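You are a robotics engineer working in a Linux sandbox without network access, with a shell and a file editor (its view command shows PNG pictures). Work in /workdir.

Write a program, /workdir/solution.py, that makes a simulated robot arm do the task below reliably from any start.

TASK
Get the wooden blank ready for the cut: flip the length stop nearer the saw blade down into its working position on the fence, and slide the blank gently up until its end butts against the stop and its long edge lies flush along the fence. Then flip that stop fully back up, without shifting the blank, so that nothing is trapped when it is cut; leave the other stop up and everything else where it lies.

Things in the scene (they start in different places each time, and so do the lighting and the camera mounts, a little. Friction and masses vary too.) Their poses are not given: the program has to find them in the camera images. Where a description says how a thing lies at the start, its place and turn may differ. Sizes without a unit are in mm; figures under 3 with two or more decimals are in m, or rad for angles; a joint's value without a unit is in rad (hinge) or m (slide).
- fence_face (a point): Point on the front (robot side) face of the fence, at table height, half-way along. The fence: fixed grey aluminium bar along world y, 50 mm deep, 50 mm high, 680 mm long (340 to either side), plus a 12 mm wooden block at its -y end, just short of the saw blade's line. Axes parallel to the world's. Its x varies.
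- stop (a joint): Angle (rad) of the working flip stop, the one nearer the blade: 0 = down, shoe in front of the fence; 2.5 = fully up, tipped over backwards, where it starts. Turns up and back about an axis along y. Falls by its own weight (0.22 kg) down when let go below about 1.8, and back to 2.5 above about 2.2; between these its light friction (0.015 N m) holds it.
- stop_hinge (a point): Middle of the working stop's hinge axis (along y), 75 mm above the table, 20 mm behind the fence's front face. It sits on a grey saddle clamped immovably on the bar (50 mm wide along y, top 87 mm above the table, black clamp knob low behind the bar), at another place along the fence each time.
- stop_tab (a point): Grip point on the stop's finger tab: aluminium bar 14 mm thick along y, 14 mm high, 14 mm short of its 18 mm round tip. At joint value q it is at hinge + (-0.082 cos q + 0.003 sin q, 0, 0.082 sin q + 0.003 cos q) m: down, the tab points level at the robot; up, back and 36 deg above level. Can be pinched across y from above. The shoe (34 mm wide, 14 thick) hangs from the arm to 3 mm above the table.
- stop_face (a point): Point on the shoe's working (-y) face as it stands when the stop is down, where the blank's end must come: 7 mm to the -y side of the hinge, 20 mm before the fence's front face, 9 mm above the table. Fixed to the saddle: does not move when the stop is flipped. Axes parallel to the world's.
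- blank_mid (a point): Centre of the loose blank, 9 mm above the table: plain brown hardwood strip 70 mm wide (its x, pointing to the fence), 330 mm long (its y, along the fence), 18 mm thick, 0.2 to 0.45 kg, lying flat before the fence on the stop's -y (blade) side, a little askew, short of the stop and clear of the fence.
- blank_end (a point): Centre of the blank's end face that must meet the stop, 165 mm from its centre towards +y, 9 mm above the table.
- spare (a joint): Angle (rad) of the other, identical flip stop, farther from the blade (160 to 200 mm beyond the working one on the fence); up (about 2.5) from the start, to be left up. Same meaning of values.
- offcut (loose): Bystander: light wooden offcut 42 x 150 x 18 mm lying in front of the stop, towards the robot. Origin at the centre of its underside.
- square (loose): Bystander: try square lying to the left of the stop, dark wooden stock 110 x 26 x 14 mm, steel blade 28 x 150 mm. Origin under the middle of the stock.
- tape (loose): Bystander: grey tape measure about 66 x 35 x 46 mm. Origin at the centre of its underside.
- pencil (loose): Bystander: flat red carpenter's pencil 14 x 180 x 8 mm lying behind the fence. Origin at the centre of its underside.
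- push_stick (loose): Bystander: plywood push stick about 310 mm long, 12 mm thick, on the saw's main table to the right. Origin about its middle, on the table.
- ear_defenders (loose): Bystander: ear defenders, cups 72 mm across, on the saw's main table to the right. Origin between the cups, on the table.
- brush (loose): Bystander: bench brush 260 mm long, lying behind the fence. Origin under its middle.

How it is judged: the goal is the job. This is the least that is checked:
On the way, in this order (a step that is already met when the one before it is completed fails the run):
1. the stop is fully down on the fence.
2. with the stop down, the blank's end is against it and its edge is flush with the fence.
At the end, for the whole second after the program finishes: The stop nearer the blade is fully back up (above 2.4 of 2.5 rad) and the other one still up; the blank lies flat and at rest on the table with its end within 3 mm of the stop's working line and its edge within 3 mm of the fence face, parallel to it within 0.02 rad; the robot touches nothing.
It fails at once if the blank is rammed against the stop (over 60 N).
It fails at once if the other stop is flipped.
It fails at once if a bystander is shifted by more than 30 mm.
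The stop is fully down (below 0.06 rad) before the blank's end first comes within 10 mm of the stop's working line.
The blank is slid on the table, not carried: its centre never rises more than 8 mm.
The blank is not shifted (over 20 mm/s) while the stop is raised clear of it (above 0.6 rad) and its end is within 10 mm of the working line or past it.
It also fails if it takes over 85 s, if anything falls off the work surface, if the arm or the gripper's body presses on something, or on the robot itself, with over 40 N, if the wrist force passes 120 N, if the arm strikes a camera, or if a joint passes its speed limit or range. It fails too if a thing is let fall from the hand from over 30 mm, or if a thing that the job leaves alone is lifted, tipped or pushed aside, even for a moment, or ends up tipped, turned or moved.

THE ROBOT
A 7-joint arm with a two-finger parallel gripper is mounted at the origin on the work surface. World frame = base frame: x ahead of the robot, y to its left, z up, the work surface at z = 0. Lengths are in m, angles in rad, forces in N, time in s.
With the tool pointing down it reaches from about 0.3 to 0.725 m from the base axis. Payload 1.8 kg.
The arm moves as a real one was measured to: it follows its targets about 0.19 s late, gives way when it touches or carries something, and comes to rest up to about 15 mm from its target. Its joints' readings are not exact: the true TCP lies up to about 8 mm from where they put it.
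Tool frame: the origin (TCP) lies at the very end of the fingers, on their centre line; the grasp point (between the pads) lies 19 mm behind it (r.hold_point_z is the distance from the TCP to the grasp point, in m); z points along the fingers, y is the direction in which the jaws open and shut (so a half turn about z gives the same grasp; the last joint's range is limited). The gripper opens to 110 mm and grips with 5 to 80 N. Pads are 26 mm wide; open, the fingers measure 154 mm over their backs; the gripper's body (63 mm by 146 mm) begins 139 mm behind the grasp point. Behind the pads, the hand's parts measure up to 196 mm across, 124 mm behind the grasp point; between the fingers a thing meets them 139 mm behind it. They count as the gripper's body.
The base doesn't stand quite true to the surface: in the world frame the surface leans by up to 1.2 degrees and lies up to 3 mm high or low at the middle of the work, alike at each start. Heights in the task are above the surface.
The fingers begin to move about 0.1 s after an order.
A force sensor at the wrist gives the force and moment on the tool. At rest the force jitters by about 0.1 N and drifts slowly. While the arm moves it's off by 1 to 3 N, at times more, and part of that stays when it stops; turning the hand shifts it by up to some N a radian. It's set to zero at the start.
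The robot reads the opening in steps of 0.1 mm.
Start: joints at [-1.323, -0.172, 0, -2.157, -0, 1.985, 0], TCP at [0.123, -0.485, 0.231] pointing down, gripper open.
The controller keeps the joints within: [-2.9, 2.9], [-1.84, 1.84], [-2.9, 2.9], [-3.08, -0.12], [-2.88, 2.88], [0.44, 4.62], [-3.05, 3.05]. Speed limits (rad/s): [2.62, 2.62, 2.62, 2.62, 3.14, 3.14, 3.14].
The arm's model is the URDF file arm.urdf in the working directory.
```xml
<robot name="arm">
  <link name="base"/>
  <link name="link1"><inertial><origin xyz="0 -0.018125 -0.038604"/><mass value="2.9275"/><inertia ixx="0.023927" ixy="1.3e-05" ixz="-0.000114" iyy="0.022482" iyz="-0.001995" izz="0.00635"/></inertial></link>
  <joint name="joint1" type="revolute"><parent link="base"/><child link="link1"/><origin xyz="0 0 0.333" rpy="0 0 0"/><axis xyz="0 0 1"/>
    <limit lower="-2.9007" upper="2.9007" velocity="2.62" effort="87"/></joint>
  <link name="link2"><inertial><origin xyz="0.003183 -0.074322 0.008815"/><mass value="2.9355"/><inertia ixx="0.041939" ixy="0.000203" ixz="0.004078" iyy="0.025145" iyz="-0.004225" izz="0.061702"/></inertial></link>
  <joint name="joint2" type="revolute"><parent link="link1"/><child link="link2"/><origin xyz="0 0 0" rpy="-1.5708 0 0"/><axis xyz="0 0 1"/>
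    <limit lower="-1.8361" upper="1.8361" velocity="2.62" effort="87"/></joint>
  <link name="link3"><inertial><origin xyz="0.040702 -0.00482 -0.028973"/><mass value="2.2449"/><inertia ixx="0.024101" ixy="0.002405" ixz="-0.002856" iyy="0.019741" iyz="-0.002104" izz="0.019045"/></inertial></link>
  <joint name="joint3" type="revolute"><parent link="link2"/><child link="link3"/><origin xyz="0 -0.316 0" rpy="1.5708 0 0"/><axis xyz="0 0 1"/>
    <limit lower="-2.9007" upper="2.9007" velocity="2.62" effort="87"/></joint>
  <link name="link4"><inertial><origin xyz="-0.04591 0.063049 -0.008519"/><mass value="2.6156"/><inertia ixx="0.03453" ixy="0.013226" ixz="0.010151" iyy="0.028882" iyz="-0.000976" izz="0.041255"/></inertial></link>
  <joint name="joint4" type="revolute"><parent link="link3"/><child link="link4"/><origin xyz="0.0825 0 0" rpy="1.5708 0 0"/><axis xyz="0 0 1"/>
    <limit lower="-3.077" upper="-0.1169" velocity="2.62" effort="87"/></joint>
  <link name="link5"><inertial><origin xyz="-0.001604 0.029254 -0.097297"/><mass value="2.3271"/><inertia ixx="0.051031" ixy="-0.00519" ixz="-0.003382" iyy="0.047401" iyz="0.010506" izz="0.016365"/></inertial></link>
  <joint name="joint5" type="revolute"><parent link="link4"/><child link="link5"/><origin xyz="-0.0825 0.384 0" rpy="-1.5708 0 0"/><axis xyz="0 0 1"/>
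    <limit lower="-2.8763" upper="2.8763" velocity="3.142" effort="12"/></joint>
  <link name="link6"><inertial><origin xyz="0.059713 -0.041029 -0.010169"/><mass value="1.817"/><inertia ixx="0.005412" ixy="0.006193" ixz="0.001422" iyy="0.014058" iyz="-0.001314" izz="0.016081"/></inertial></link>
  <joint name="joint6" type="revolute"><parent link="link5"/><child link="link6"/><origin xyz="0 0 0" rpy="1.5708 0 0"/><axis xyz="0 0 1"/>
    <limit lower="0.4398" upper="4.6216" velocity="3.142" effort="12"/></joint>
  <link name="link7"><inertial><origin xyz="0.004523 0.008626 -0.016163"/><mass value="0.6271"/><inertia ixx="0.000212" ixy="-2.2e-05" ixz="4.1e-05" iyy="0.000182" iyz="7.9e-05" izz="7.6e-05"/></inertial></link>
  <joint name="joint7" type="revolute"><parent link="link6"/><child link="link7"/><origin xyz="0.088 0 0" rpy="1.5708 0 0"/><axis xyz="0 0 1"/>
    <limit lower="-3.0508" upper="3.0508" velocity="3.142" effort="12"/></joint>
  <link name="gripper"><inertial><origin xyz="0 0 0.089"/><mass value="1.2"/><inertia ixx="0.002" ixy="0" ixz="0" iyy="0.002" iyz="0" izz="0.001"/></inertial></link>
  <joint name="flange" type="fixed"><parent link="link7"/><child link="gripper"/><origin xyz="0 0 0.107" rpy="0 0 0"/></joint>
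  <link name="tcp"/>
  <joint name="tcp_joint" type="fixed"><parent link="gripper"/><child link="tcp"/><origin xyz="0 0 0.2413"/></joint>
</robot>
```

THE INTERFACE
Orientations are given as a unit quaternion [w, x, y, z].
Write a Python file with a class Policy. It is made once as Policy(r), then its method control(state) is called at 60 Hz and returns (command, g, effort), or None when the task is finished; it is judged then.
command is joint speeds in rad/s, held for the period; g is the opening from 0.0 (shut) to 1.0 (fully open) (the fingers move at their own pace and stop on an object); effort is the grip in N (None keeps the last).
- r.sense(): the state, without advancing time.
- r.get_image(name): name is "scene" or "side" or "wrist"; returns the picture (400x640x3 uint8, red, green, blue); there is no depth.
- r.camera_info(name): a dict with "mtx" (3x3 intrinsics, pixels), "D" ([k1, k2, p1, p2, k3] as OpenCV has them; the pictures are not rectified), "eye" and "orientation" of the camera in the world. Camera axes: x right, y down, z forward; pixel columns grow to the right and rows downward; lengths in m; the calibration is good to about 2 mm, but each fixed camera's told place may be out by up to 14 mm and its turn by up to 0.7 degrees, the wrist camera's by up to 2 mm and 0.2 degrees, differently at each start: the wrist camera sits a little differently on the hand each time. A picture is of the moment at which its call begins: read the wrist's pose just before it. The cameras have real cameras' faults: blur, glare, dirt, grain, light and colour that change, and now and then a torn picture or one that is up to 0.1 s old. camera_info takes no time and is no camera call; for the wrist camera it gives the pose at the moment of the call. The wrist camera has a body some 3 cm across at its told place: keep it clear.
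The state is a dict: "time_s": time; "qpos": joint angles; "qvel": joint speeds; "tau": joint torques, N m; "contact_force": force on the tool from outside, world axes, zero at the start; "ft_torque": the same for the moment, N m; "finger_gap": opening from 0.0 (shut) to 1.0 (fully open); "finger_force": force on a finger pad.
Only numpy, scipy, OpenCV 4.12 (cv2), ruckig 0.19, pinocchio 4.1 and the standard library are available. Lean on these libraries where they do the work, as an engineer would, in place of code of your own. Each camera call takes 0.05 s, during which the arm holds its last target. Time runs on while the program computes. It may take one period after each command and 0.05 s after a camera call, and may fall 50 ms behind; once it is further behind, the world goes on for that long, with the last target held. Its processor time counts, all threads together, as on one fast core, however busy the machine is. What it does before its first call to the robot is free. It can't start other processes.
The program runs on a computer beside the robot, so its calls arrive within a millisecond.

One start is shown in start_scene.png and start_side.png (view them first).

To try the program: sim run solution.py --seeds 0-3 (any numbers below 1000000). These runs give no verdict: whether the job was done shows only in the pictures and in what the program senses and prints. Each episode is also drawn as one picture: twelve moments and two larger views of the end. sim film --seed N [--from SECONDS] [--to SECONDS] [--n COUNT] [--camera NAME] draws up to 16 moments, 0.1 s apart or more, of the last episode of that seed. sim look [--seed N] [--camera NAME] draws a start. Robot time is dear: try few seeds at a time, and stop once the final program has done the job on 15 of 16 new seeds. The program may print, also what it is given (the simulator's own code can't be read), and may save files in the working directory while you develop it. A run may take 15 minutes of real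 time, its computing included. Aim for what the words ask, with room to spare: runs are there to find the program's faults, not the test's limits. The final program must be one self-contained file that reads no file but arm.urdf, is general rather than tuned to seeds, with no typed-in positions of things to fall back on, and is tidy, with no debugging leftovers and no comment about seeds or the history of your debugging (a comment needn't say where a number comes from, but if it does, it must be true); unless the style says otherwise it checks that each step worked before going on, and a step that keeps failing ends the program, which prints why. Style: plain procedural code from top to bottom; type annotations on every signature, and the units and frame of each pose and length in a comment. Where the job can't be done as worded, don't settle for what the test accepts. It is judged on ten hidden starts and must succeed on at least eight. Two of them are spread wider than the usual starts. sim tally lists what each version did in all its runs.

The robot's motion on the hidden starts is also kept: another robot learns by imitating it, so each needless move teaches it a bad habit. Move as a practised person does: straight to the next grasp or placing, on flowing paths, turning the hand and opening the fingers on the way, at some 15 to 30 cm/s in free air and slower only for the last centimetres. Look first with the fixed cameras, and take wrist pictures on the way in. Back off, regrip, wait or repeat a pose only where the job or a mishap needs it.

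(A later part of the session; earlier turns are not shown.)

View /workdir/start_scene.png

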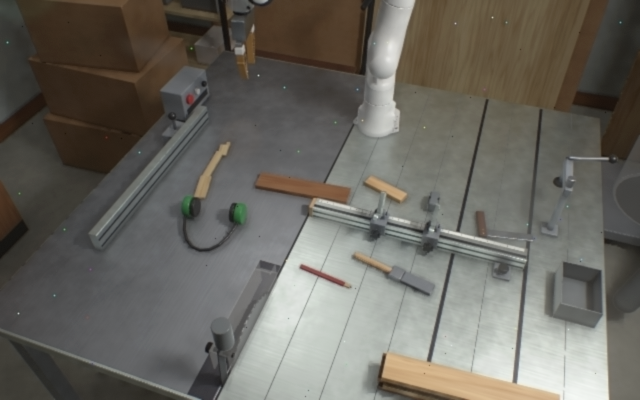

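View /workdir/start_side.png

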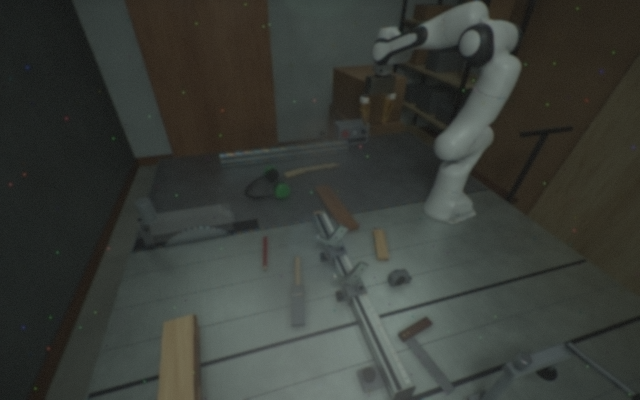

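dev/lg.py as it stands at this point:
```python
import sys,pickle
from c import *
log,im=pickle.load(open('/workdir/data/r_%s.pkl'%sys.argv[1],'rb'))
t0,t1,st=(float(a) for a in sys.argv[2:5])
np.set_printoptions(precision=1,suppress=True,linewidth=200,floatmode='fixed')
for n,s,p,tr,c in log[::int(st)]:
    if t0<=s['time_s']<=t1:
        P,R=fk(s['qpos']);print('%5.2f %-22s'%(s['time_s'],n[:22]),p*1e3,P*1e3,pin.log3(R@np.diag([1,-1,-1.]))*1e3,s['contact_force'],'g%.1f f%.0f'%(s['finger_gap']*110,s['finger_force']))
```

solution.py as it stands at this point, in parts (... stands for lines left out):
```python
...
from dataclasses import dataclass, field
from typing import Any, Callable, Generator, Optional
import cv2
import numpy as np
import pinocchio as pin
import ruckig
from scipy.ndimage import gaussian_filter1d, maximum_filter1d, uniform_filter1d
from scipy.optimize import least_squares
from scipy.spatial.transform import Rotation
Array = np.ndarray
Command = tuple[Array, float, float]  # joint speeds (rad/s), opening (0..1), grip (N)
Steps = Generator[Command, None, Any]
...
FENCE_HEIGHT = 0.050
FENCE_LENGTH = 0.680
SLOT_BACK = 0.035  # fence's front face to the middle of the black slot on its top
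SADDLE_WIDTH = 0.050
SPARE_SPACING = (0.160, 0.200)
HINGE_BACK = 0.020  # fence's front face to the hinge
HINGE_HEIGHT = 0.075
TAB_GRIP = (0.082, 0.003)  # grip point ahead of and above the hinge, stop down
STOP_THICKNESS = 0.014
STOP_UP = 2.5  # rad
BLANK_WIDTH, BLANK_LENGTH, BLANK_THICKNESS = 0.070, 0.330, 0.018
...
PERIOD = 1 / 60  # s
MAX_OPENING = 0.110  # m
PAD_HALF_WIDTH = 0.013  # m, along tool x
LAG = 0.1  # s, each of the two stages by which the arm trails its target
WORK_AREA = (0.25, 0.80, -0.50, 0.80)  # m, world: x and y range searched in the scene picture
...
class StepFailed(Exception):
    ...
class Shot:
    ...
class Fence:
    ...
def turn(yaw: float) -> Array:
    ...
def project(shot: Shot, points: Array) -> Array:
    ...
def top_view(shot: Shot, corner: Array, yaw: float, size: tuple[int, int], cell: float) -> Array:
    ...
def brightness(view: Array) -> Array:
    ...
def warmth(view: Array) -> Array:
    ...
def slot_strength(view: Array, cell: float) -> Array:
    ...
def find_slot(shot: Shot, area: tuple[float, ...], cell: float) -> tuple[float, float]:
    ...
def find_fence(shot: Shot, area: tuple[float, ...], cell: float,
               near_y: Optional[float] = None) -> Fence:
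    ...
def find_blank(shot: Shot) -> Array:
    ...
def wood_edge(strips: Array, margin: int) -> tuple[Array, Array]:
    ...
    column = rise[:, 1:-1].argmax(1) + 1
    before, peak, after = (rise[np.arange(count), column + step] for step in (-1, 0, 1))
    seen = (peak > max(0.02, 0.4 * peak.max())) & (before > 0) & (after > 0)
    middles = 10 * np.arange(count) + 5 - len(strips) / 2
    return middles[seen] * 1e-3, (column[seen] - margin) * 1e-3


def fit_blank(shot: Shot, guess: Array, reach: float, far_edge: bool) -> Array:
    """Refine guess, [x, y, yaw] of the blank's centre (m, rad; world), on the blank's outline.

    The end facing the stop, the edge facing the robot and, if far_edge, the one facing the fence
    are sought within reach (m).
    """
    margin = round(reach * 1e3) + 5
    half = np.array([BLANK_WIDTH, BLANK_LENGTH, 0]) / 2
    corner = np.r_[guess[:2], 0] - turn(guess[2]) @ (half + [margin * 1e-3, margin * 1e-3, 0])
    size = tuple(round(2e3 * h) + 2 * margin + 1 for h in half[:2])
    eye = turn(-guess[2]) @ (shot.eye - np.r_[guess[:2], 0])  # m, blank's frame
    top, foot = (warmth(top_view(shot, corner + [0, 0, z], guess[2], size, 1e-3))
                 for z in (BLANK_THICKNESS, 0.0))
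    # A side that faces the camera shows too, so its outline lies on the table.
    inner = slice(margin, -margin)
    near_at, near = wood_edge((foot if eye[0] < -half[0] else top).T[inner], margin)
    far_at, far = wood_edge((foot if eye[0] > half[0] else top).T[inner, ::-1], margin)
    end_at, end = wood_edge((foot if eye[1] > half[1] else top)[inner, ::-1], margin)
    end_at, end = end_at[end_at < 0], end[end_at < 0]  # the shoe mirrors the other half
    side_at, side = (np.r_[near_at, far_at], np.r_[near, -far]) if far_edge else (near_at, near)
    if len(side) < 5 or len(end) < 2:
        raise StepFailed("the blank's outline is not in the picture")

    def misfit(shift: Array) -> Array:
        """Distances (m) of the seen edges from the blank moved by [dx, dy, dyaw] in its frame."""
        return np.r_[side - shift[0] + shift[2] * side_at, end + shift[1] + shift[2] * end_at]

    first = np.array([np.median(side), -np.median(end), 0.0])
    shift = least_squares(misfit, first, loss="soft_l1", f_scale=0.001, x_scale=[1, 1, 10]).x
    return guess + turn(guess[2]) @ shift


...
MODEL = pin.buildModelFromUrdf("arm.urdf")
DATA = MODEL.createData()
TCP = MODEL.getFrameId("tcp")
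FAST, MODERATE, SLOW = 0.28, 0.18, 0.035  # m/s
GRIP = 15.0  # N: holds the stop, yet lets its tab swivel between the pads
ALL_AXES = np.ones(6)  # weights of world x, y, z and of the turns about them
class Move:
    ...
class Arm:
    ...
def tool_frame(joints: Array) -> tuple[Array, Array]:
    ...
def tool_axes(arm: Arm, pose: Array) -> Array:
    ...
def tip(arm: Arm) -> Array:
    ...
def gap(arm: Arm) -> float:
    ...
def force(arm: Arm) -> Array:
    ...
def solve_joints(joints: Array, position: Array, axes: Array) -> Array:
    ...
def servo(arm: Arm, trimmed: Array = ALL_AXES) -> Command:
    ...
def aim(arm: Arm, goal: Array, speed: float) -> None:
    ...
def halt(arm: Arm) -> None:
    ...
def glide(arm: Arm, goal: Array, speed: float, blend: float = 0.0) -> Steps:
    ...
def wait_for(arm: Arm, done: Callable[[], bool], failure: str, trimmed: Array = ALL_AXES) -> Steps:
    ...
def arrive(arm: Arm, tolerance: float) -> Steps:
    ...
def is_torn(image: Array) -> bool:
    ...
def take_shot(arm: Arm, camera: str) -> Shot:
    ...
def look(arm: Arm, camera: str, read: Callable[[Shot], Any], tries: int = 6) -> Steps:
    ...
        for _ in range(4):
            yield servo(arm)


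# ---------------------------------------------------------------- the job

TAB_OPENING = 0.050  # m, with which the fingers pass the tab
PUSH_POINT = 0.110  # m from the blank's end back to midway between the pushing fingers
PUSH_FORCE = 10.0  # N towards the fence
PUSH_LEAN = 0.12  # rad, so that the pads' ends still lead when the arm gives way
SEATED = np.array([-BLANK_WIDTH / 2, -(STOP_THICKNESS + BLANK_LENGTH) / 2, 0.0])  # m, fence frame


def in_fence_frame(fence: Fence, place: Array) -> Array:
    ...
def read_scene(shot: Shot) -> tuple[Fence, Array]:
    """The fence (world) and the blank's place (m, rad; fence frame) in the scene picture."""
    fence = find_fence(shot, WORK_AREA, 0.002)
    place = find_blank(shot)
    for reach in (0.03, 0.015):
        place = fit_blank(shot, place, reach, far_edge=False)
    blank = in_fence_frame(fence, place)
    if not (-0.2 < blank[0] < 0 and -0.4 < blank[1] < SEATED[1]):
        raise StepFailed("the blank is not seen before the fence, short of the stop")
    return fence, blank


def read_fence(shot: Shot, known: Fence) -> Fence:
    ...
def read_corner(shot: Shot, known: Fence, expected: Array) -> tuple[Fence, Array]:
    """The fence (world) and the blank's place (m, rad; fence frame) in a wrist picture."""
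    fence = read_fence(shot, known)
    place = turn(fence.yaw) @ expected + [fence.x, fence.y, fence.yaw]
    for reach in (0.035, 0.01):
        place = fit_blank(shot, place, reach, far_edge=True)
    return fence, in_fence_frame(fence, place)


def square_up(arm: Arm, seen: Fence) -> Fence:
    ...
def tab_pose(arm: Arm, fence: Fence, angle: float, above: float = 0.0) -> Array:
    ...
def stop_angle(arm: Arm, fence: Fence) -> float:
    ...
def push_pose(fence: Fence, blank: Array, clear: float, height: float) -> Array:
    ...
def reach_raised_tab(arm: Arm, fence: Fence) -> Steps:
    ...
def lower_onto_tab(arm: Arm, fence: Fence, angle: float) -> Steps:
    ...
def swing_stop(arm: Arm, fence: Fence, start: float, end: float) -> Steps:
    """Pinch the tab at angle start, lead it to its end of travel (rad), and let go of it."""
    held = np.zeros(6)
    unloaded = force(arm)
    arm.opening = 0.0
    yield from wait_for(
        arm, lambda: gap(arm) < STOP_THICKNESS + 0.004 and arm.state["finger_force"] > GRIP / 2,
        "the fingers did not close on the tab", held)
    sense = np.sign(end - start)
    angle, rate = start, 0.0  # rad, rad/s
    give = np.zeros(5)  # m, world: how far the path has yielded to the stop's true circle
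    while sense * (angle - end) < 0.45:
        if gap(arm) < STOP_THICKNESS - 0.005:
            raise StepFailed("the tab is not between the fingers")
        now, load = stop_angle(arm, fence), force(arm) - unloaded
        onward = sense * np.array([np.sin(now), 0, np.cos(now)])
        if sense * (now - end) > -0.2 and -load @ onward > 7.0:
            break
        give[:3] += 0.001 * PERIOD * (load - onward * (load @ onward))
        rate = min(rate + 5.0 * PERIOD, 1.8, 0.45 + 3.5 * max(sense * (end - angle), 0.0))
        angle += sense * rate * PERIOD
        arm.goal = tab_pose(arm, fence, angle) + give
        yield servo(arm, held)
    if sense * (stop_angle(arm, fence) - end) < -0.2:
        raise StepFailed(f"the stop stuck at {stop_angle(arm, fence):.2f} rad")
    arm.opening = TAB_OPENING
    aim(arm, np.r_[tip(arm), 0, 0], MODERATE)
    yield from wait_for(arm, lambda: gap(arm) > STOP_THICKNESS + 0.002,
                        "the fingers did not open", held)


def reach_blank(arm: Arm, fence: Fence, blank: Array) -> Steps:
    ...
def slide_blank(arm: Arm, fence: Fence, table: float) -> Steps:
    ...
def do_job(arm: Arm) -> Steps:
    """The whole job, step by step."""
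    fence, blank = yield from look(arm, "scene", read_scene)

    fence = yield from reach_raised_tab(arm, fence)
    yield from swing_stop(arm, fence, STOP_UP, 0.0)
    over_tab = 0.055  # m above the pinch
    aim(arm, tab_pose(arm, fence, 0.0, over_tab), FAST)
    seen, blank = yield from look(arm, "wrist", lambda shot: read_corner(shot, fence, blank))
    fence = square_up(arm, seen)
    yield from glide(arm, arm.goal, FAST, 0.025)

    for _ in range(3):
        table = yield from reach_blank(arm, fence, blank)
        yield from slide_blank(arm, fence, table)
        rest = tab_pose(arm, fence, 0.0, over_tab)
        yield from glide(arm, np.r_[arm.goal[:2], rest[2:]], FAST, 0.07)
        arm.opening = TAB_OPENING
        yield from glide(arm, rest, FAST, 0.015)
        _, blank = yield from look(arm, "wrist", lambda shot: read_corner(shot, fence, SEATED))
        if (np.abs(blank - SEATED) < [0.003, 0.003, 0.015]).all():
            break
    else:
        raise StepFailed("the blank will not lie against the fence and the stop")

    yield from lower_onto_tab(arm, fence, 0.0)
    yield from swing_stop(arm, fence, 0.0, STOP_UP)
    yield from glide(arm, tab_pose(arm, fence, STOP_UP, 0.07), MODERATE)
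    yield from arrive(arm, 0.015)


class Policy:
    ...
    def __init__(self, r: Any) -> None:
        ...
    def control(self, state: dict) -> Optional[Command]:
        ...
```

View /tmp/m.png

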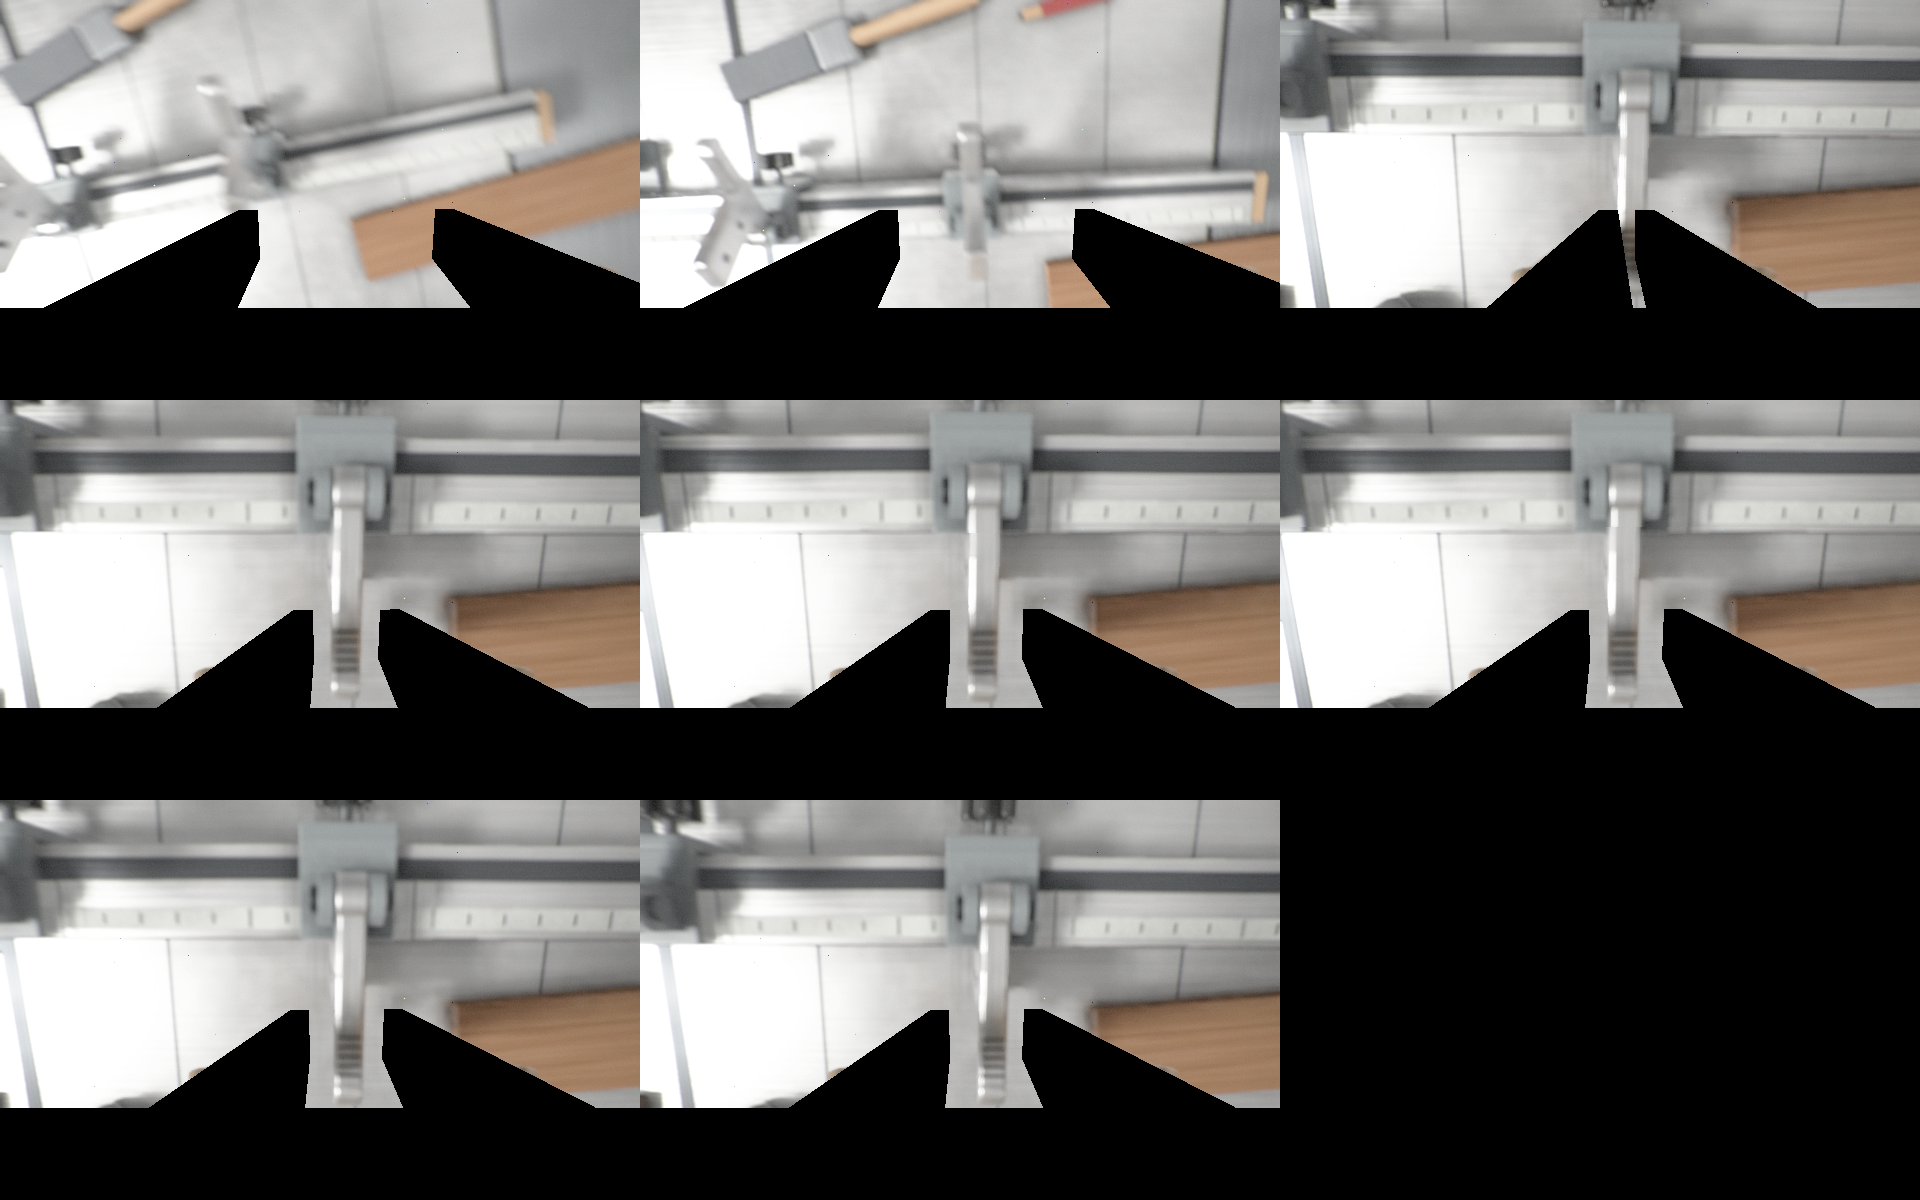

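```bash
cd /workdir; cat > dev/ed.py <<'E'
s=open('/workdir/solution.py').read()
def rep(a,b):
    global s
    assert s.count(a)==1,a
    s=s.replace(a,b)
def save():
    open('/workdir/solution.py','w').write(s)
    open('/workdir/dev/run.py','w').write(s+open('/workdir/dev/hook.py').read())
E
cd dev; python3 - <<'E'
from ed import *
rep("reach: float, far_edge: bool) -> Array:","reach: float, far_edge: bool, at_stop: bool) -> Array:")
rep('''    are sought within reach (m).
''','''    are sought within reach (m). Unless the blank is at_stop, a hidden end is taken from guess.
''')
rep('''    end_at, end = end_at[end_at < 0], end[end_at < 0]  # the shoe mirrors the other half
''','''    if at_stop:
        end_at, end = end_at[end_at < 0], end[end_at < 0]  # the shoe mirrors the other half
    elif len(end) < 2:
        end_at, end = np.zeros(2), np.zeros(2)
''')
rep("far_edge=False)","far_edge=False, at_stop=False)")
rep("far_edge=True)","far_edge=True, at_stop=expected is SEATED)")
rep('''    aim(arm, np.r_[tip(arm), 0, 0], MODERATE)
    yield from wait_for(arm, lambda: gap(arm) > STOP_THICKNESS + 0.002,''','''    aim(arm, tab_pose(arm, fence, end, OVER_TAB), FAST)
    yield from wait_for(arm, lambda: gap(arm) > STOP_THICKNESS + 0.002,''')
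rep("-load @ onward > 7.0","-load @ onward > 6.0")
rep('''    over_tab = 0.055  # m above the pinch
    aim(arm, tab_pose(arm, fence, 0.0, over_tab), FAST)
''','')
rep("tab_pose(arm, fence, 0.0, over_tab)","tab_pose(arm, fence, 0.0, OVER_TAB)")
rep("PUSH_POINT = ","OVER_TAB = 0.055  # m above the pinch, where the fingers are clear of the tab\nPUSH_POINT = ")
rep('''    yield from glide(arm, tab_pose(arm, fence, STOP_UP, 0.07), MODERATE)
    yield from arrive(arm, 0.015)''','''    yield from arrive(arm, 0.008)''')
save()
E
cd ..; sim run dev/run.py --seeds 0; cd dev;  python3 lg.py 16267 6.5 30 6
```

```text
seed 0: ran (24.68 s)
  peaks (forces smoothed over 0.04 s; joint_speed as a share of its limit): {'wrist_N': 24.44, 'joint_speed': 0.32}
  printed:
    0.00 read_scene [array([0.5419, 0.1775, 0.0132]), array([-0.0698, -0.2462,  0.0726])] twist 0.0000
    3.10 read_fence [0.5708 0.1723 0.0319] twist 0.0000
    3.35 torn
    3.47 read_fence [0.5727 0.168  0.0001] twist 0.0319
    6.90 read_corner [array([ 0.5722,  0.1691, -0.0042]), array([-0.0672, -0.251 ,  0.0955])] twist 0.0320
    13.88 read_corner [array([ 0.5728,  0.1714, -0.0011]), array([-0.0365, -0.1764,  0.0077])] twist 0.0278
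    18.55 read_corner [array([ 0.5728,  0.1714, -0.0012]), array([-0.0366, -0.1764,  0.008 ])] twist 0.0278
    23.22 torn
    23.33 read_corner [array([ 0.573 ,  0.1704, -0.0007]), array([-0.0369, -0.1767,  0.006 ])] twist 0.0278
    Stopped: the blank will not lie against the fence and the stop.
    key 16267
seed 0 drawn, picture: /workdir/pics/film_10_0.png
1 run
 6.50 swing_stop             [509.1 167.6  55.8   0.0   0.0] [511.8 169.1  68.3] [-1.1 -0.9 42.2] [-5.6  0.1  2.0] g12.2 f15
 6.60 swing_stop             [509.3 167.8  52.1   0.0   0.0] [511.3 169.2  65.1] [-1.3  0.1 42.1] [-5.6 -0.3  2.2] g12.2 f15
 6.70 swing_stop             [509.7 168.0  48.4   0.0   0.0] [510.9 169.3  61.0] [-1.1 -0.2 42.0] [-4.8 -0.1  2.5] g12.2 f15
 6.80 swing_stop:wait_for    [510.0 168.0  46.7   0.0   0.0] [510.9 169.4  57.4] [-0.8 -0.7 41.8] [-9.6 -1.5 16.0] g12.2 f15
 6.90 do_job:glide           [510.0 168.0  49.4   0.0   0.0] [510.9 169.3  57.5] [-0.8 -1.1 41.7] [-5.0 -2.0  1.9] g16.9 f0
 7.05 do_job:glide           [510.1 168.0  58.5   0.0   0.0] [509.3 165.4  50.8] [-4.1  7.2 36.0] [-4.9 -3.0  0.1] g47.7 f0
 7.15 do_job:glide           [510.3 168.0  73.7   0.0   0.0] [508.9 163.8  48.0] [-5.4 10.5 33.5] [-5.1 -2.8 -1.2] g49.7 f0
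 7.25 do_job:glide           [510.4 168.0  90.9   0.0   0.0] [511.7 165.1  51.8] [-3.2  3.1 32.8] [-5.5 -2.6 -2.3] g50.0 f0
 7.35 reach_blank:glide      [510.3 167.2 104.8   0.4   0.5] [516.2 167.9  64.5] [-0.2 -7.8 33.4] [-3.9 -2.4 -0.9] g50.0 f0
 7.45 reach_blank:glide      [508.5 161.9 111.7   2.9   3.6] [517.1 168.8  84.4] [-1.1 -7.2 34.4] [-4.9 -1.0 -0.1] g50.0 f0
 7.55 reach_blank:glide      [504.4 150.1 111.9   8.5  10.7] [517.3 167.7 104.5] [ -0.7 -11.1  32.6] [-3.7 -1.5  1.5] g50.0 f0
 7.65 reach_blank:glide      [497.9 131.7 109.7  17.3  21.7] [517.2 163.5 116.1] [  1.4 -20.9  26.7] [-4.1 -1.4  2.3] g50.0 f0
 7.75 reach_blank:glide      [489.4 107.6 106.8  28.7  36.1] [511.0 152.1 115.4] [ -1.0 -15.8  28.7] [-5.2 -0.7  1.8] g50.0 f0
 7.85 reach_blank:glide      [480.1  81.4 103.7  41.2  51.8] [502.3 132.6 107.1] [-3.1 -9.5 37.7] [-4.0 -0.8  0.4] g50.0 f0
 7.95 reach_blank:glide      [470.9  55.1 100.5  53.7  67.5] [495.7 106.7  98.6] [ -0.5 -18.9  46.9] [-4.8 -1.5 -0.5] g69.8 f0
 8.05 reach_blank:glide      [461.7  28.9  97.4  66.2  83.2] [488.1  77.6  94.6] [  2.6 -34.1  55.4] [-4.8 -2.3 -1.8] g102.5 f0
 8.15 reach_blank:glide      [453.1   4.6  94.4  77.8  97.7] [478.4  49.6  95.0] [  3.9 -50.7  66.1] [-5.7 -4.0 -0.5] g109.1 f0
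 8.25 reach_blank:glide      [446.5 -14.1  90.3  86.6 108.9] [467.9  24.9  96.1] [  5.5 -69.2  78.9] [-4.5 -3.8  0.2] g109.9 f0
 8.35 reach_blank:glide      [442.3 -26.2  80.9  92.4 116.1] [457.8   3.5  94.8] [  7.8 -87.0  90.8] [-6.1 -4.4  0.9] g109.9 f0
 8.45 reach_blank:glide      [440.3 -31.7  65.6  95.0 119.5] [449.4 -14.2  89.7] [   7.7 -101.5  100.7] [-6.5 -4.0  0.7] g109.9 f0
 8.55 reach_blank:glide      [440.0 -32.6  47.7  95.5 120.0] [443.9 -26.6  80.4] [   4.1 -112.6  108.8] [-5.1 -4.3 -0.1] g109.9 f0
 8.65 reach_blank:glide      [440.0 -32.6  30.4  95.5 120.0] [440.6 -32.6  67.9] [   0.0 -120.5  115.2] [-5.5 -5.2 -0.6] g109.9 f0
 8.75 reach_blank:glide      [440.0 -32.6  17.7  95.5 120.0] [439.2 -32.8  52.2] [   0.0 -123.6  118.3] [-4.4 -2.9  0.2] g109.9 f0
 8.85 reach_blank:wait_for   [440.0 -32.6  11.8  95.5 120.0] [438.9 -30.7  34.9] [   1.8 -121.0  120.4] [-5.7 -2.2 -1.5] g109.9 f0
 8.95 reach_blank:wait_for   [440.0 -32.6   8.7  95.5 120.0] [438.1 -30.3  19.4] [   2.0 -114.5  121.4] [-5.8 -3.2 -1.7] g109.9 f0
 9.05 reach_blank:wait_for   [440.0 -32.6   5.2  95.5 120.0] [436.4 -31.7   9.1] [   1.4 -108.1  120.8] [-5.4 -3.1 -1.5] g109.9 f0
 9.15 reach_blank:wait_for   [440.0 -32.6   1.7  95.5 120.0] [436.5 -33.4   5.3] [   1.6 -108.4  119.8] [-4.8 -2.9 -0.9] g109.9 f0
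 9.25 reach_blank:wait_for   [440.0 -32.6  -1.8  95.5 120.0] [438.7 -34.1   5.4] [   2.4 -115.5  119.8] [-4.9 -3.1 -0.2] g109.9 f0
 9.35 reach_blank:wait_for   [440.0 -32.6  -5.3  95.5 120.0] [441.0 -33.5   5.3] [   3.1 -122.1  120.9] [-4.5 -2.9 -0.0] g109.9 f0
 9.45 reach_blank:wait_for   [440.0 -32.6  -8.8  95.5 120.0] [441.5 -32.2   2.5] [   3.4 -123.3  122.2] [-4.7 -2.7  0.3] g109.9 f0
 9.55 slide_blank            [441.9 -31.8  -9.7  87.8 120.0] [441.7 -31.9  -1.1] [   3.3 -123.7  122.3] [-11.6  -2.6  20.0] g109.9 f11
 9.65 slide_blank            [447.3 -29.3  -6.3  67.2 120.0] [442.0 -32.0  -0.6] [   4.1 -125.0  122.3] [-10.2  -2.7  12.4] g109.9 f7
 9.75 slide_blank            [453.8 -26.4   0.5  47.4 120.0] [442.2 -31.9  -0.5] [   4.2 -125.2  120.9] [-10.9  -4.2  11.6] g109.9 f6
 9.85 slide_blank            [460.7 -23.3   6.0  32.1 120.0] [444.4 -31.2   0.2] [   5.2 -127.5  103.2] [-8.1 -4.1  4.3] g109.9 f2
 9.95 slide_blank            [467.7 -20.2   7.2  21.2 120.0] [451.8 -28.4   1.4] [   5.5 -132.8   80.2] [-6.3 -2.5 -1.2] g109.9 f0
10.05 slide_blank            [474.7 -17.0   7.2  13.8 120.0] [461.7 -24.2   2.6] [   4.3 -137.3   64.5] [-5.3 -1.9 -1.1] g109.9 f0
10.15 slide_blank            [481.7 -13.9   7.2   8.9 120.0] [470.1 -20.0   3.7] [   4.3 -136.3   54.5] [-5.0 -1.8 -1.0] g109.9 f0
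10.25 slide_blank            [488.7 -10.7   7.2   5.7 120.0] [476.8 -16.8   4.9] [   4.7 -134.1   47.3] [-5.8 -2.3 -0.6] g109.9 f0
10.35 slide_blank            [495.7  -7.6   7.2   3.6 120.0] [483.0 -14.6   5.9] [   4.4 -134.1   41.6] [-5.3 -3.2 -1.0] g109.9 f0
10.45 slide_blank            [502.7  -4.4   7.2   2.3 120.0] [488.6 -12.2   6.4] [   4.2 -132.9   36.7] [-10.3  -3.7   2.7] g109.9 f3
10.55 slide_blank            [509.7  -1.3   7.2   1.5 120.0] [488.6 -10.6   4.8] [   3.8 -118.1   33.4] [-10.7  -4.5   2.0] g109.9 f3
10.65 slide_blank            [516.6   1.9   7.2   0.9 120.0] [489.0  -9.1   3.3] [   2.8 -105.6   33.2] [-14.4  -5.9   3.4] g109.9 f5
10.75 slide_blank            [522.2   5.8   7.2   0.6 120.0] [489.2  -7.7   2.2] [  1.6 -93.2  32.9] [-18.4  -7.1   4.4] g109.9 f7
10.85 slide_blank            [525.2  14.0   7.2   0.4 120.0] [489.5  -6.5   1.3] [  0.2 -80.5  32.9] [-22.0  -8.6   5.5] g109.9 f9
10.95 slide_blank            [525.3  23.5   7.2   0.2 120.0] [489.6  -4.6   1.2] [ -2.1 -69.2  32.8] [-23.9 -10.1   6.4] g109.9 f11
11.05 slide_blank            [523.4  33.3   7.2   0.2 120.0] [489.7   0.5   1.2] [ -4.5 -62.4  32.9] [-24.9 -10.4   7.1] g109.9 f12
11.15 slide_blank            [520.2  43.1   7.2   0.1 120.0] [489.7   9.4   1.3] [ -6.4 -61.0  32.9] [-25.9 -10.3   6.4] g109.9 f12
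11.25 slide_blank            [516.4  51.2   7.2   0.1 120.0] [489.5  21.2   1.4] [ -6.7 -61.6  33.0] [-22.4  -8.7   5.2] g109.9 f10
11.35 slide_blank            [513.8  56.3   7.2   0.0 120.0] [489.4  34.4   1.5] [ -5.6 -62.4  33.2] [-19.6  -7.2   2.8] g109.9 f9
11.45 slide_blank            [513.4  59.9   7.2   0.0 120.0] [489.4  45.5   1.6] [ -4.4 -64.4  33.3] [-18.2  -6.4   1.6] g109.9 f8
11.55 slide_blank            [514.5  63.0   7.2   0.0 120.0] [489.3  51.5   1.7] [ -4.0 -66.2  33.2] [-17.2  -5.7   0.8] g109.9 f7
11.65 slide_blank            [516.6  66.1   7.2   0.0 120.0] [489.3  53.7   1.8] [ -4.0 -66.9  33.1] [-16.6  -5.9   0.3] g109.9 f7
11.75 slide_blank            [519.2  69.1   7.2   0.0 120.0] [489.4  54.7   1.9] [ -4.5 -67.3  32.9] [-17.0  -6.8  -0.4] g109.9 f7
11.85 slide_blank            [521.8  72.1   7.2   0.0 120.0] [489.6  56.8   2.0] [ -4.9 -67.8  33.0] [-19.0  -7.2   0.1] g109.9 f8
11.95 slide_blank            [523.3  75.1   7.2   0.0 120.0] [489.8  59.0   2.0] [ -6.3 -68.3  33.0] [-21.4 -10.4   2.2] g109.9 f10
12.05 slide_blank            [523.4  78.1   7.2   0.0 120.0] [489.8  59.3   2.2] [ -8.3 -67.2  32.9] [-22.1 -10.7   1.3] g109.9 f10
12.15 slide_blank            [522.6  81.1   7.2   0.0 120.0] [489.9  60.0   2.4] [ -9.9 -63.6  32.9] [-22.2 -11.6   1.4] g109.9 f10
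12.25 slide_blank            [521.2  84.1   7.2   0.0 120.0] [489.9  62.0   2.6] [-11.2 -60.8  33.0] [-22.7 -11.1   1.5] g109.9 f10
12.35 slide_blank:wait_for   [520.1  86.1   7.2   0.0 120.0] [489.8  65.8   2.7] [-11.6 -61.0  33.0] [-21.3 -10.4   0.8] g109.9 f9
12.45 slide_blank:wait_for   [518.4  85.2   7.2   0.0 120.0] [489.8  68.4   2.9] [-13.0 -61.9  32.4] [-23.2 -12.6   2.4] g109.9 f15
12.55 slide_blank:wait_for   [511.2  81.8   7.2   0.0 120.0] [489.8  68.4   2.9] [-13.1 -61.9  32.5] [-22.9 -13.2   2.6] g109.8 f15
12.65 slide_blank:wait_for   [499.3  76.2   7.2   0.0 120.0] [489.6  68.3   2.7] [-13.2 -61.6  32.4] [-21.2 -12.1   4.1] g109.8 f14
12.75 slide_blank:wait_for   [487.0  70.4   7.2   0.0 120.0] [489.3  68.1   2.7] [-13.0 -62.9  32.1] [-14.5  -8.9  -0.3] g109.9 f12
12.85 do_job:glide           [478.6  66.4   7.5   0.0 119.7] [488.9  68.0   2.4] [-10.5 -75.8  31.8] [-10.1  -6.0  -1.4] g109.9 f7
12.95 do_job:glide           [475.9  65.1  11.1   0.0 115.7] [488.3  68.1   3.0] [ -5.9 -99.9  31.4] [-6.0 -3.6 -1.5] g109.9 f1
13.05 do_job:glide           [475.8  65.1  21.3   0.0 104.2] [486.1  67.7   6.1] [  -3.2 -115.6   31.1] [-5.3 -2.7 -1.1] g109.9 f0
13.15 do_job:glide           [475.8  65.1  38.6   0.0  84.8] [484.5  66.7  12.5] [  -3.0 -122.0   29.6] [-4.6 -2.7 -1.3] g109.9 f0
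13.25 do_job:glide           [475.9  65.3  60.6   0.0  60.1] [480.1  64.5  22.2] [  -6.0 -107.3   25.1] [-5.1 -2.3 -1.6] g109.9 f0
13.35 do_job:glide           [477.0  68.7  82.7   0.0  35.3] [475.2  62.6  37.6] [ -9.6 -78.2  22.3] [-4.7 -2.8 -1.4] g100.9 f0
13.45 do_job:glide           [480.2  78.5  99.9   0.0  15.9] [475.8  62.5  60.0] [-10.8 -54.7  21.7] [-5.3 -1.8  0.5] g65.1 f0
13.55 do_job:glide           [485.6  94.8 110.2   0.0   4.4] [481.0  65.3  85.2] [ -9.4 -41.9  20.8] [-4.9 -2.8  0.8] g51.9 f0
13.65 do_job:glide           [492.6 116.0 113.8   0.0   0.3] [486.7  74.4 105.8] [ -5.5 -34.8  28.3] [-5.1 -4.0  1.3] g50.2 f0
13.75 do_job:glide           [499.6 137.4 114.1   0.0   0.0] [491.1  91.3 117.4] [ -1.6 -30.5  37.1] [-4.8 -3.4  1.8] g50.0 f0
13.85 do_job:glide           [505.3 154.5 114.1   0.0   0.0] [494.6 114.1 120.5] [ -0.7 -27.7  39.2] [-5.6 -2.8  1.4] g50.0 f0
14.00 reach_blank:glide      [508.6 164.5 114.0   0.0   0.4] [500.6 148.0 115.8] [  0.7 -19.3  39.8] [-5.1 -0.1  1.1] g50.0 f0
14.10 reach_blank:glide      [508.7 164.2 113.2   0.3   4.7] [505.2 160.6 111.9] [  1.2 -13.2  39.9] [-5.0 -0.6  0.3] g64.2 f0
14.20 reach_blank:glide      [505.7 153.8 111.0   1.0  15.3] [510.1 164.4 110.5] [  1.8 -11.5  38.3] [-4.2 -1.0 -0.3] g99.3 f0
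14.30 reach_blank:glide      [500.7 136.4 107.6   2.1  32.5] [512.5 160.9 110.7] [  1.8 -12.5  30.8] [-4.3 -1.2  0.3] g108.7 f0
14.40 reach_blank:glide      [494.2 113.7 103.1   3.5  54.9] [511.4 151.3 109.9] [ -0.1 -10.1  18.1] [-3.5 -2.1  0.3] g109.8 f0
14.50 reach_blank:glide      [487.4  89.9  98.4   5.0  78.3] [507.7 136.0 106.7] [  0.5 -18.2  15.4] [-3.6 -0.4  1.1] g109.9 f0
14.60 reach_blank:glide      [481.6  69.9  93.1   6.3  98.0] [503.5 114.3 100.9] [  2.7 -43.3  18.2] [-4.2 -1.1  0.1] g109.9 f0
14.70 reach_blank:glide      [477.7  56.2  83.6   7.1 111.5] [495.6  88.1  94.2] [  1.9 -66.7  19.0] [-4.5 -2.9 -1.1] g109.9 f0
14.80 reach_blank:glide      [475.7  49.2  68.6   7.6 118.4] [486.0  65.5  88.3] [  1.2 -83.5  18.0] [-5.4 -4.2  0.6] g109.9 f0
14.90 reach_blank:glide      [475.2  47.6  50.7   7.7 120.0] [479.3  53.1  81.4] [   2.5 -100.2   18.7] [-6.1 -4.5  0.0] g109.9 f0
15.00 reach_blank:glide      [475.2  47.6  33.1   7.7 120.0] [476.0  49.9  70.8] [   4.0 -114.9   21.6] [-5.6 -3.5  0.1] g109.9 f0
15.10 reach_blank:glide      [475.2  47.6  19.4   7.7 120.0] [474.0  50.7  56.2] [   4.3 -121.6   24.9] [-5.5 -1.6  0.8] g109.9 f0
15.20 reach_blank:wait_for   [475.2  47.6  12.4   7.7 120.0] [472.9  51.1  38.4] [   2.9 -120.0   27.2] [-4.9 -2.4 -0.7] g109.9 f0
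15.30 reach_blank:wait_for   [475.2  47.6   9.2   7.7 120.0] [472.4  49.6  21.5] [   0.9 -114.2   26.4] [-5.0 -2.3 -1.6] g109.9 f0
15.40 reach_blank:wait_for   [475.2  47.6   5.8   7.7 120.0] [471.3  47.3   9.7] [  -0.7 -108.5   25.5] [-4.7 -2.8 -1.3] g109.9 f0
15.50 reach_blank:wait_for   [475.2  47.6   2.3   7.7 120.0] [471.4  46.2   5.2] [  -1.1 -108.0   26.0] [-4.8 -2.9 -1.0] g109.9 f0
15.60 reach_blank:wait_for   [475.2  47.6  -1.2   7.7 120.0] [473.5  46.9   5.4] [  -0.2 -114.3   27.7] [-4.3 -2.9 -0.1] g109.9 f0
15.70 reach_blank:wait_for   [475.2  47.6  -4.7   7.7 120.0] [475.6  48.5   5.8] [   0.9 -120.9   30.3] [-4.5 -2.3  0.2] g109.9 f0
15.80 reach_blank:wait_for   [475.2  47.6  -8.2   7.7 120.0] [476.1  49.3   3.6] [   1.3 -122.6   31.8] [-4.6 -2.0  0.1] g109.9 f0
15.90 slide_blank            [476.4  48.1  -9.9   7.3 120.0] [476.4  49.2   0.0] [   1.4 -123.3   31.7] [-11.3  -2.0  18.4] g109.9 f10
16.00 slide_blank            [481.5  50.4  -7.2   5.7 120.0] [476.7  49.3   0.5] [   1.6 -124.3   32.0] [-10.0  -2.3  11.8] g109.9 f6
16.10 slide_blank            [488.0  53.3  -0.5   4.0 120.0] [476.9  49.4   0.5] [   1.6 -124.5   32.6] [-10.2  -3.2  11.4] g109.9 f6
16.20 slide_blank            [494.9  56.4   5.8   2.8 120.0] [478.7  49.9   1.0] [   1.2 -126.5   34.8] [-9.0 -4.0  5.8] g109.9 f3
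16.30 slide_blank            [501.9  59.5   7.7   1.8 120.0] [485.6  52.0   2.1] [   1.8 -132.3   37.8] [-5.8 -3.5  0.2] g109.9 f0
16.40 slide_blank            [508.8  62.7   7.8   1.2 120.0] [489.0  53.7   1.4] [   0.7 -120.4   35.8] [-14.1  -6.2   8.3] g109.9 f7
16.50 slide_blank            [515.2  65.5   7.8   0.8 120.0] [489.2  53.8   1.8] [  -1.9 -102.5   34.3] [-13.8  -6.7   2.8] g109.9 f6
16.60 slide_blank            [520.0  68.2   7.8   0.5 120.0] [489.5  53.8   1.8] [ -4.7 -90.4  34.1] [-18.4  -7.9   5.9] g109.9 f8
16.70 slide_blank            [522.5  71.0   7.8   0.3 120.0] [489.7  54.0   1.9] [ -7.4 -81.1  33.8] [-21.5  -9.1   7.1] g109.9 f10
16.80 slide_blank            [522.6  74.0   7.8   0.2 120.0] [489.8  54.2   1.9] [-10.0 -72.9  33.6] [-23.2 -10.6   7.8] g109.9 f12
16.90 slide_blank            [520.9  77.0   7.8   0.1 120.0] [489.8  54.4   2.0] [-12.4 -66.8  33.5] [-24.0 -12.2   8.0] g109.9 f13
17.00 slide_blank:wait_for   [520.0  77.3   7.8   0.1 120.0] [489.8  54.7   2.0] [-15.0 -64.7  33.4] [-24.2 -14.2   7.9] g109.9 f14
17.10 slide_blank:wait_for   [515.9  75.2   7.8   0.1 120.0] [489.8  55.2   2.0] [-16.9 -65.0  33.4] [-23.9 -14.8   8.3] g109.9 f14
17.20 slide_blank:wait_for   [506.1  70.1   7.8   0.1 120.0] [489.8  55.3   2.0] [-17.3 -65.1  33.3] [-23.9 -15.2   8.3] g109.9 f14
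17.30 slide_blank:wait_for   [493.5  63.6   7.8   0.0 120.0] [489.5  55.3   1.9] [-17.4 -64.8  33.3] [-19.7 -13.5   6.0] g109.9 f12
17.40 slide_blank:wait_for   [482.5  57.9   7.8   0.0 120.0] [489.0  55.4   2.1] [-16.6 -68.6  33.5] [-13.8  -8.7   1.5] g109.9 f7
17.50 do_job:glide           [476.8  55.0   8.3   0.0 119.5] [488.6  55.9   2.3] [-13.2 -86.9  34.0] [-9.0 -4.8 -0.0] g109.9 f4
17.60 do_job:glide           [475.8  54.5  12.8   0.0 114.3] [487.8  56.6   3.5] [  -8.8 -110.9   34.6] [-5.1 -2.2 -1.6] g109.9 f0
17.70 do_job:glide           [475.8  54.5  24.3   0.0 101.4] [484.6  56.4   6.4] [  -7.1 -119.1   34.2] [-6.0 -2.6 -1.2] g109.9 f0
17.80 do_job:glide           [475.8  54.5  42.5   0.0  80.8] [482.9  56.3  12.4] [  -5.5 -120.4   30.0] [-4.1 -2.4 -0.7] g109.9 f0
17.90 do_job:glide           [476.0  55.0  64.9   0.0  55.5] [477.9  54.9  22.2] [  -6.6 -100.3   25.8] [-5.3 -1.7 -2.1] g109.9 f0
18.00 do_job:glide           [477.3  59.4  86.4   0.0  31.3] [474.5  53.3  39.4] [ -9.3 -71.5  24.8] [-6.4 -1.9 -2.2] g95.9 f0
18.10 do_job:glide           [480.6  70.3 102.4   0.0  13.2] [476.8  53.2  63.6] [-10.2 -51.0  24.0] [-5.9 -3.0 -0.6] g60.6 f0
18.20 do_job:glide           [485.8  87.9 111.4   0.0   3.1] [482.3  56.2  89.1] [ -9.0 -40.1  23.0] [-5.0 -4.8  0.1] g51.3 f0
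18.30 do_job:glide           [492.5 110.4 114.0   0.0   0.1] [487.3  65.9 108.2] [ -5.3 -33.5  31.6] [-3.9 -4.3  2.1] g50.2 f0
18.40 do_job:glide           [499.4 133.2 114.1   0.0   0.0] [490.9  84.2 117.8] [ -2.1 -29.5  38.0] [-4.6 -3.4  1.7] g50.0 f0
18.50 do_job:glide           [504.9 151.7 114.1   0.0   0.0] [494.0 108.7 119.4] [ -1.4 -26.5  39.4] [-5.5 -3.1  0.3] g50.0 f0
18.65 reach_blank:glide      [508.3 163.3 114.1   0.0   0.2] [500.2 145.2 114.9] [  0.3 -18.2  40.3] [-5.3 -0.2 -0.8] g50.0 f0
18.75 reach_blank:glide      [508.9 165.0 113.4   0.2   3.6] [505.1 159.1 111.8] [  1.3 -12.9  40.5] [-4.6 -1.1  0.1] g59.1 f0
18.85 reach_blank:glide      [506.3 156.1 111.5   0.9  13.1] [510.0 163.8 110.9] [  2.2 -11.4  38.6] [-4.5 -0.9 -0.4] g94.9 f0
18.95 reach_blank:glide      [501.7 139.8 108.2   1.9  29.2] [512.6 161.5 111.1] [  2.4 -12.6  32.9] [-4.4 -1.1 -0.1] g108.2 f0
19.05 reach_blank:glide      [495.3 117.7 103.9   3.4  50.9] [511.8 153.1 110.2] [  0.5 -10.0  20.0] [-3.9 -1.5  0.5] g109.8 f0
19.15 reach_blank:glide      [488.4  93.8  99.1   4.9  74.5] [507.8 138.9 106.8] [  0.0 -14.5  15.2] [-4.6 -1.8  0.8] g109.9 f0
19.25 reach_blank:glide      [482.4  72.8  94.2   6.3  95.1] [503.9 118.4 101.2] [  2.1 -38.3  18.0] [-5.6 -1.5  0.2] g109.9 f0
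19.35 reach_blank:glide      [478.2  58.0  85.6   7.3 109.7] [496.8  92.5  94.9] [  1.8 -62.9  19.5] [-4.5 -3.4 -1.8] g109.9 f0
19.45 reach_blank:glide      [475.8  49.8  71.4   7.8 117.7] [487.3  68.7  89.2] [  1.1 -80.8  18.5] [-5.9 -3.3 -0.1] g109.9 f0
19.55 reach_blank:glide      [475.2  47.6  53.8   8.0 119.9] [480.1  54.3  83.0] [  2.2 -97.6  18.7] [-5.5 -4.5 -0.1] g109.9 f0
19.65 reach_blank:glide      [475.2  47.5  35.9   8.0 120.0] [476.4  49.8  73.0] [   3.8 -113.1   21.3] [-5.1 -2.8  0.6] g109.9 f0
19.75 reach_blank:glide      [475.2  47.5  21.2   8.0 120.0] [474.0  50.4  58.8] [   4.4 -121.0   24.5] [-5.9 -2.8  0.5] g109.9 f0
19.85 reach_blank:wait_for   [475.2  47.5  13.1   8.0 120.0] [472.8  51.2  41.2] [   3.2 -120.4   27.5] [-5.6 -2.7 -1.2] g109.9 f0
19.95 reach_blank:wait_for   [475.2  47.5   9.8   8.0 120.0] [472.4  50.0  23.9] [   1.3 -115.1   27.0] [-4.6 -3.0 -0.9] g109.9 f0
20.05 reach_blank:wait_for   [475.2  47.5   6.3   8.0 120.0] [471.3  47.6  11.1] [  -0.4 -109.2   25.8] [-4.9 -3.0 -2.3] g109.9 f0
20.15 reach_blank:wait_for   [475.2  47.5   2.8   8.0 120.0] [471.1  46.2   5.5] [  -1.0 -107.6   26.0] [-4.7 -3.1 -1.1] g109.9 f0
20.25 reach_blank:wait_for   [475.2  47.5  -0.7   8.0 120.0] [472.9  46.6   5.3] [  -0.3 -113.1   27.6] [-4.9 -2.7 -0.5] g109.9 f0
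20.35 reach_blank:wait_for   [475.2  47.5  -4.2   8.0 120.0] [475.2  48.2   5.9] [   0.8 -120.2   30.1] [-4.8 -2.4 -0.0] g109.9 f0
20.45 reach_blank:wait_for   [475.2  47.5  -7.7   8.0 120.0] [476.0  49.2   4.2] [   1.4 -122.7   32.1] [-4.8 -2.0  0.1] g109.9 f0
20.55 slide_blank            [476.4  48.1  -9.3   7.6 120.0] [476.2  49.2   0.2] [   1.5 -123.0   32.0] [-9.3 -1.8 14.2] g109.9 f8
20.65 slide_blank            [481.5  50.4  -6.6   5.9 120.0] [476.6  49.3   0.5] [   1.7 -124.3   32.2] [-9.5 -2.4 11.7] g109.9 f6
20.75 slide_blank            [487.9  53.3   0.1   4.2 120.0] [476.7  49.4   0.6] [   1.6 -124.6   32.9] [-10.4  -3.3  10.9] g109.9 f6
20.85 slide_blank            [494.8  56.4   6.4   2.9 120.0] [478.8  50.0   1.2] [   1.3 -126.8   35.1] [-8.3 -3.8  5.4] g109.9 f3
20.95 slide_blank            [501.8  59.5   8.4   1.9 120.0] [486.0  52.2   2.3] [   2.0 -133.0   38.1] [-6.1 -3.3  0.1] g109.9 f0
21.05 slide_blank            [508.7  62.6   8.4   1.2 120.0] [489.0  53.8   1.6] [   0.7 -119.9   35.9] [-13.0  -5.6   6.2] g109.9 f6
21.15 slide_blank            [515.4  65.6   8.4   0.8 120.0] [489.2  53.8   2.0] [  -1.8 -102.1   34.3] [-13.4  -6.3   2.0] g109.9 f5
21.25 slide_blank            [520.7  68.3   8.4   0.5 120.0] [489.5  54.0   2.0] [ -4.6 -90.0  34.1] [-17.8  -7.8   5.2] g109.9 f8
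21.35 slide_blank            [523.6  71.1   8.4   0.3 120.0] [489.7  54.2   2.0] [ -7.5 -80.2  33.8] [-21.2  -9.2   6.2] g109.9 f10
21.45 slide_blank            [524.1  74.1   8.4   0.2 120.0] [489.8  54.4   2.1] [-10.1 -71.1  33.6] [-23.4 -10.5   6.9] g109.9 f11
21.55 slide_blank            [522.4  77.1   8.4   0.1 120.0] [489.9  54.6   2.1] [-12.7 -64.2  33.5] [-25.0 -11.7   7.4] g109.9 f13
21.65 slide_blank:wait_for   [520.9  78.6   8.4   0.1 120.0] [489.9  55.0   2.1] [-15.2 -61.5  33.5] [-24.7 -13.4   7.0] g109.9 f13
21.75 slide_blank:wait_for   [518.5  77.3   8.4   0.1 120.0] [489.8  55.8   2.1] [-17.5 -61.9  33.4] [-23.8 -13.8   6.5] g109.9 f13
21.85 slide_blank:wait_for   [510.5  73.1   8.4   0.1 120.0] [489.8  56.8   2.2] [-18.0 -62.1  33.5] [-22.6 -13.8   6.6] g109.9 f13
21.95 slide_blank:wait_for   [498.3  66.6   8.4   0.1 120.0] [489.7  57.1   2.1] [-17.9 -62.0  33.8] [-22.2 -13.1   6.5] g109.9 f13
22.05 slide_blank:wait_for   [486.1  60.2   8.4   0.0 120.0] [489.2  57.2   2.4] [-17.6 -63.4  34.0] [-15.1  -8.3   0.9] g109.9 f8
22.15 do_job:glide           [478.2  56.1   8.6   0.0 119.7] [488.8  57.7   2.5] [-14.9 -77.6  34.5] [-10.5  -5.4  -0.8] g109.9 f4
22.25 do_job:glide           [476.0  54.9  12.2   0.0 115.6] [488.2  58.4   3.4] [ -10.2 -102.5   35.1] [-6.4 -2.6 -1.2] g109.9 f1
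22.35 do_job:glide           [475.9  54.9  22.5   0.0 104.0] [485.8  58.5   6.5] [  -7.2 -116.9   34.6] [-6.0 -1.9 -1.5] g109.9 f0
22.45 do_job:glide           [475.9  54.9  39.7   0.0  84.5] [484.2  57.7  12.6] [  -5.3 -122.1   30.0] [-5.2 -1.9 -1.1] g109.9 f0
22.55 do_job:glide           [475.9  55.1  61.7   0.0  59.5] [479.7  55.4  21.9] [  -6.4 -105.8   25.8] [-5.5 -2.6 -2.1] g109.9 f0
22.65 do_job:glide           [477.0  58.5  83.5   0.0  34.7] [475.0  52.9  37.5] [ -9.2 -76.4  24.8] [-6.5 -2.7 -1.2] g100.9 f0
22.75 do_job:glide           [479.9  68.4 100.5   0.0  15.5] [476.0  52.6  60.3] [-10.5 -53.5  24.0] [-5.6 -2.4  0.0] g65.1 f0
22.85 do_job:glide           [484.9  84.9 110.5   0.0   4.1] [481.2  55.1  85.7] [ -9.5 -41.2  22.6] [-3.7 -3.0  0.2] g51.9 f0
22.95 do_job:glide           [491.4 106.9 113.9   0.0   0.2] [486.5  64.0 106.0] [ -6.0 -34.2  30.3] [-5.5 -3.3  1.7] g50.2 f0
23.05 do_job:glide           [498.3 129.9 114.1   0.0   0.0] [490.5  81.2 117.1] [ -2.3 -29.9  37.7] [-5.6 -4.2  2.6] g50.0 f0
23.15 do_job:glide           [504.1 149.3 114.1   0.0   0.0] [493.6 104.9 119.8] [ -1.5 -27.2  39.3] [-5.3 -2.3  1.3] g50.0 f0
23.30 do_job:look            [508.0 162.1 114.1   0.0   0.0] [499.4 141.9 115.6] [  0.1 -19.2  40.1] [-5.1 -1.0  0.8] g50.0 f0
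```

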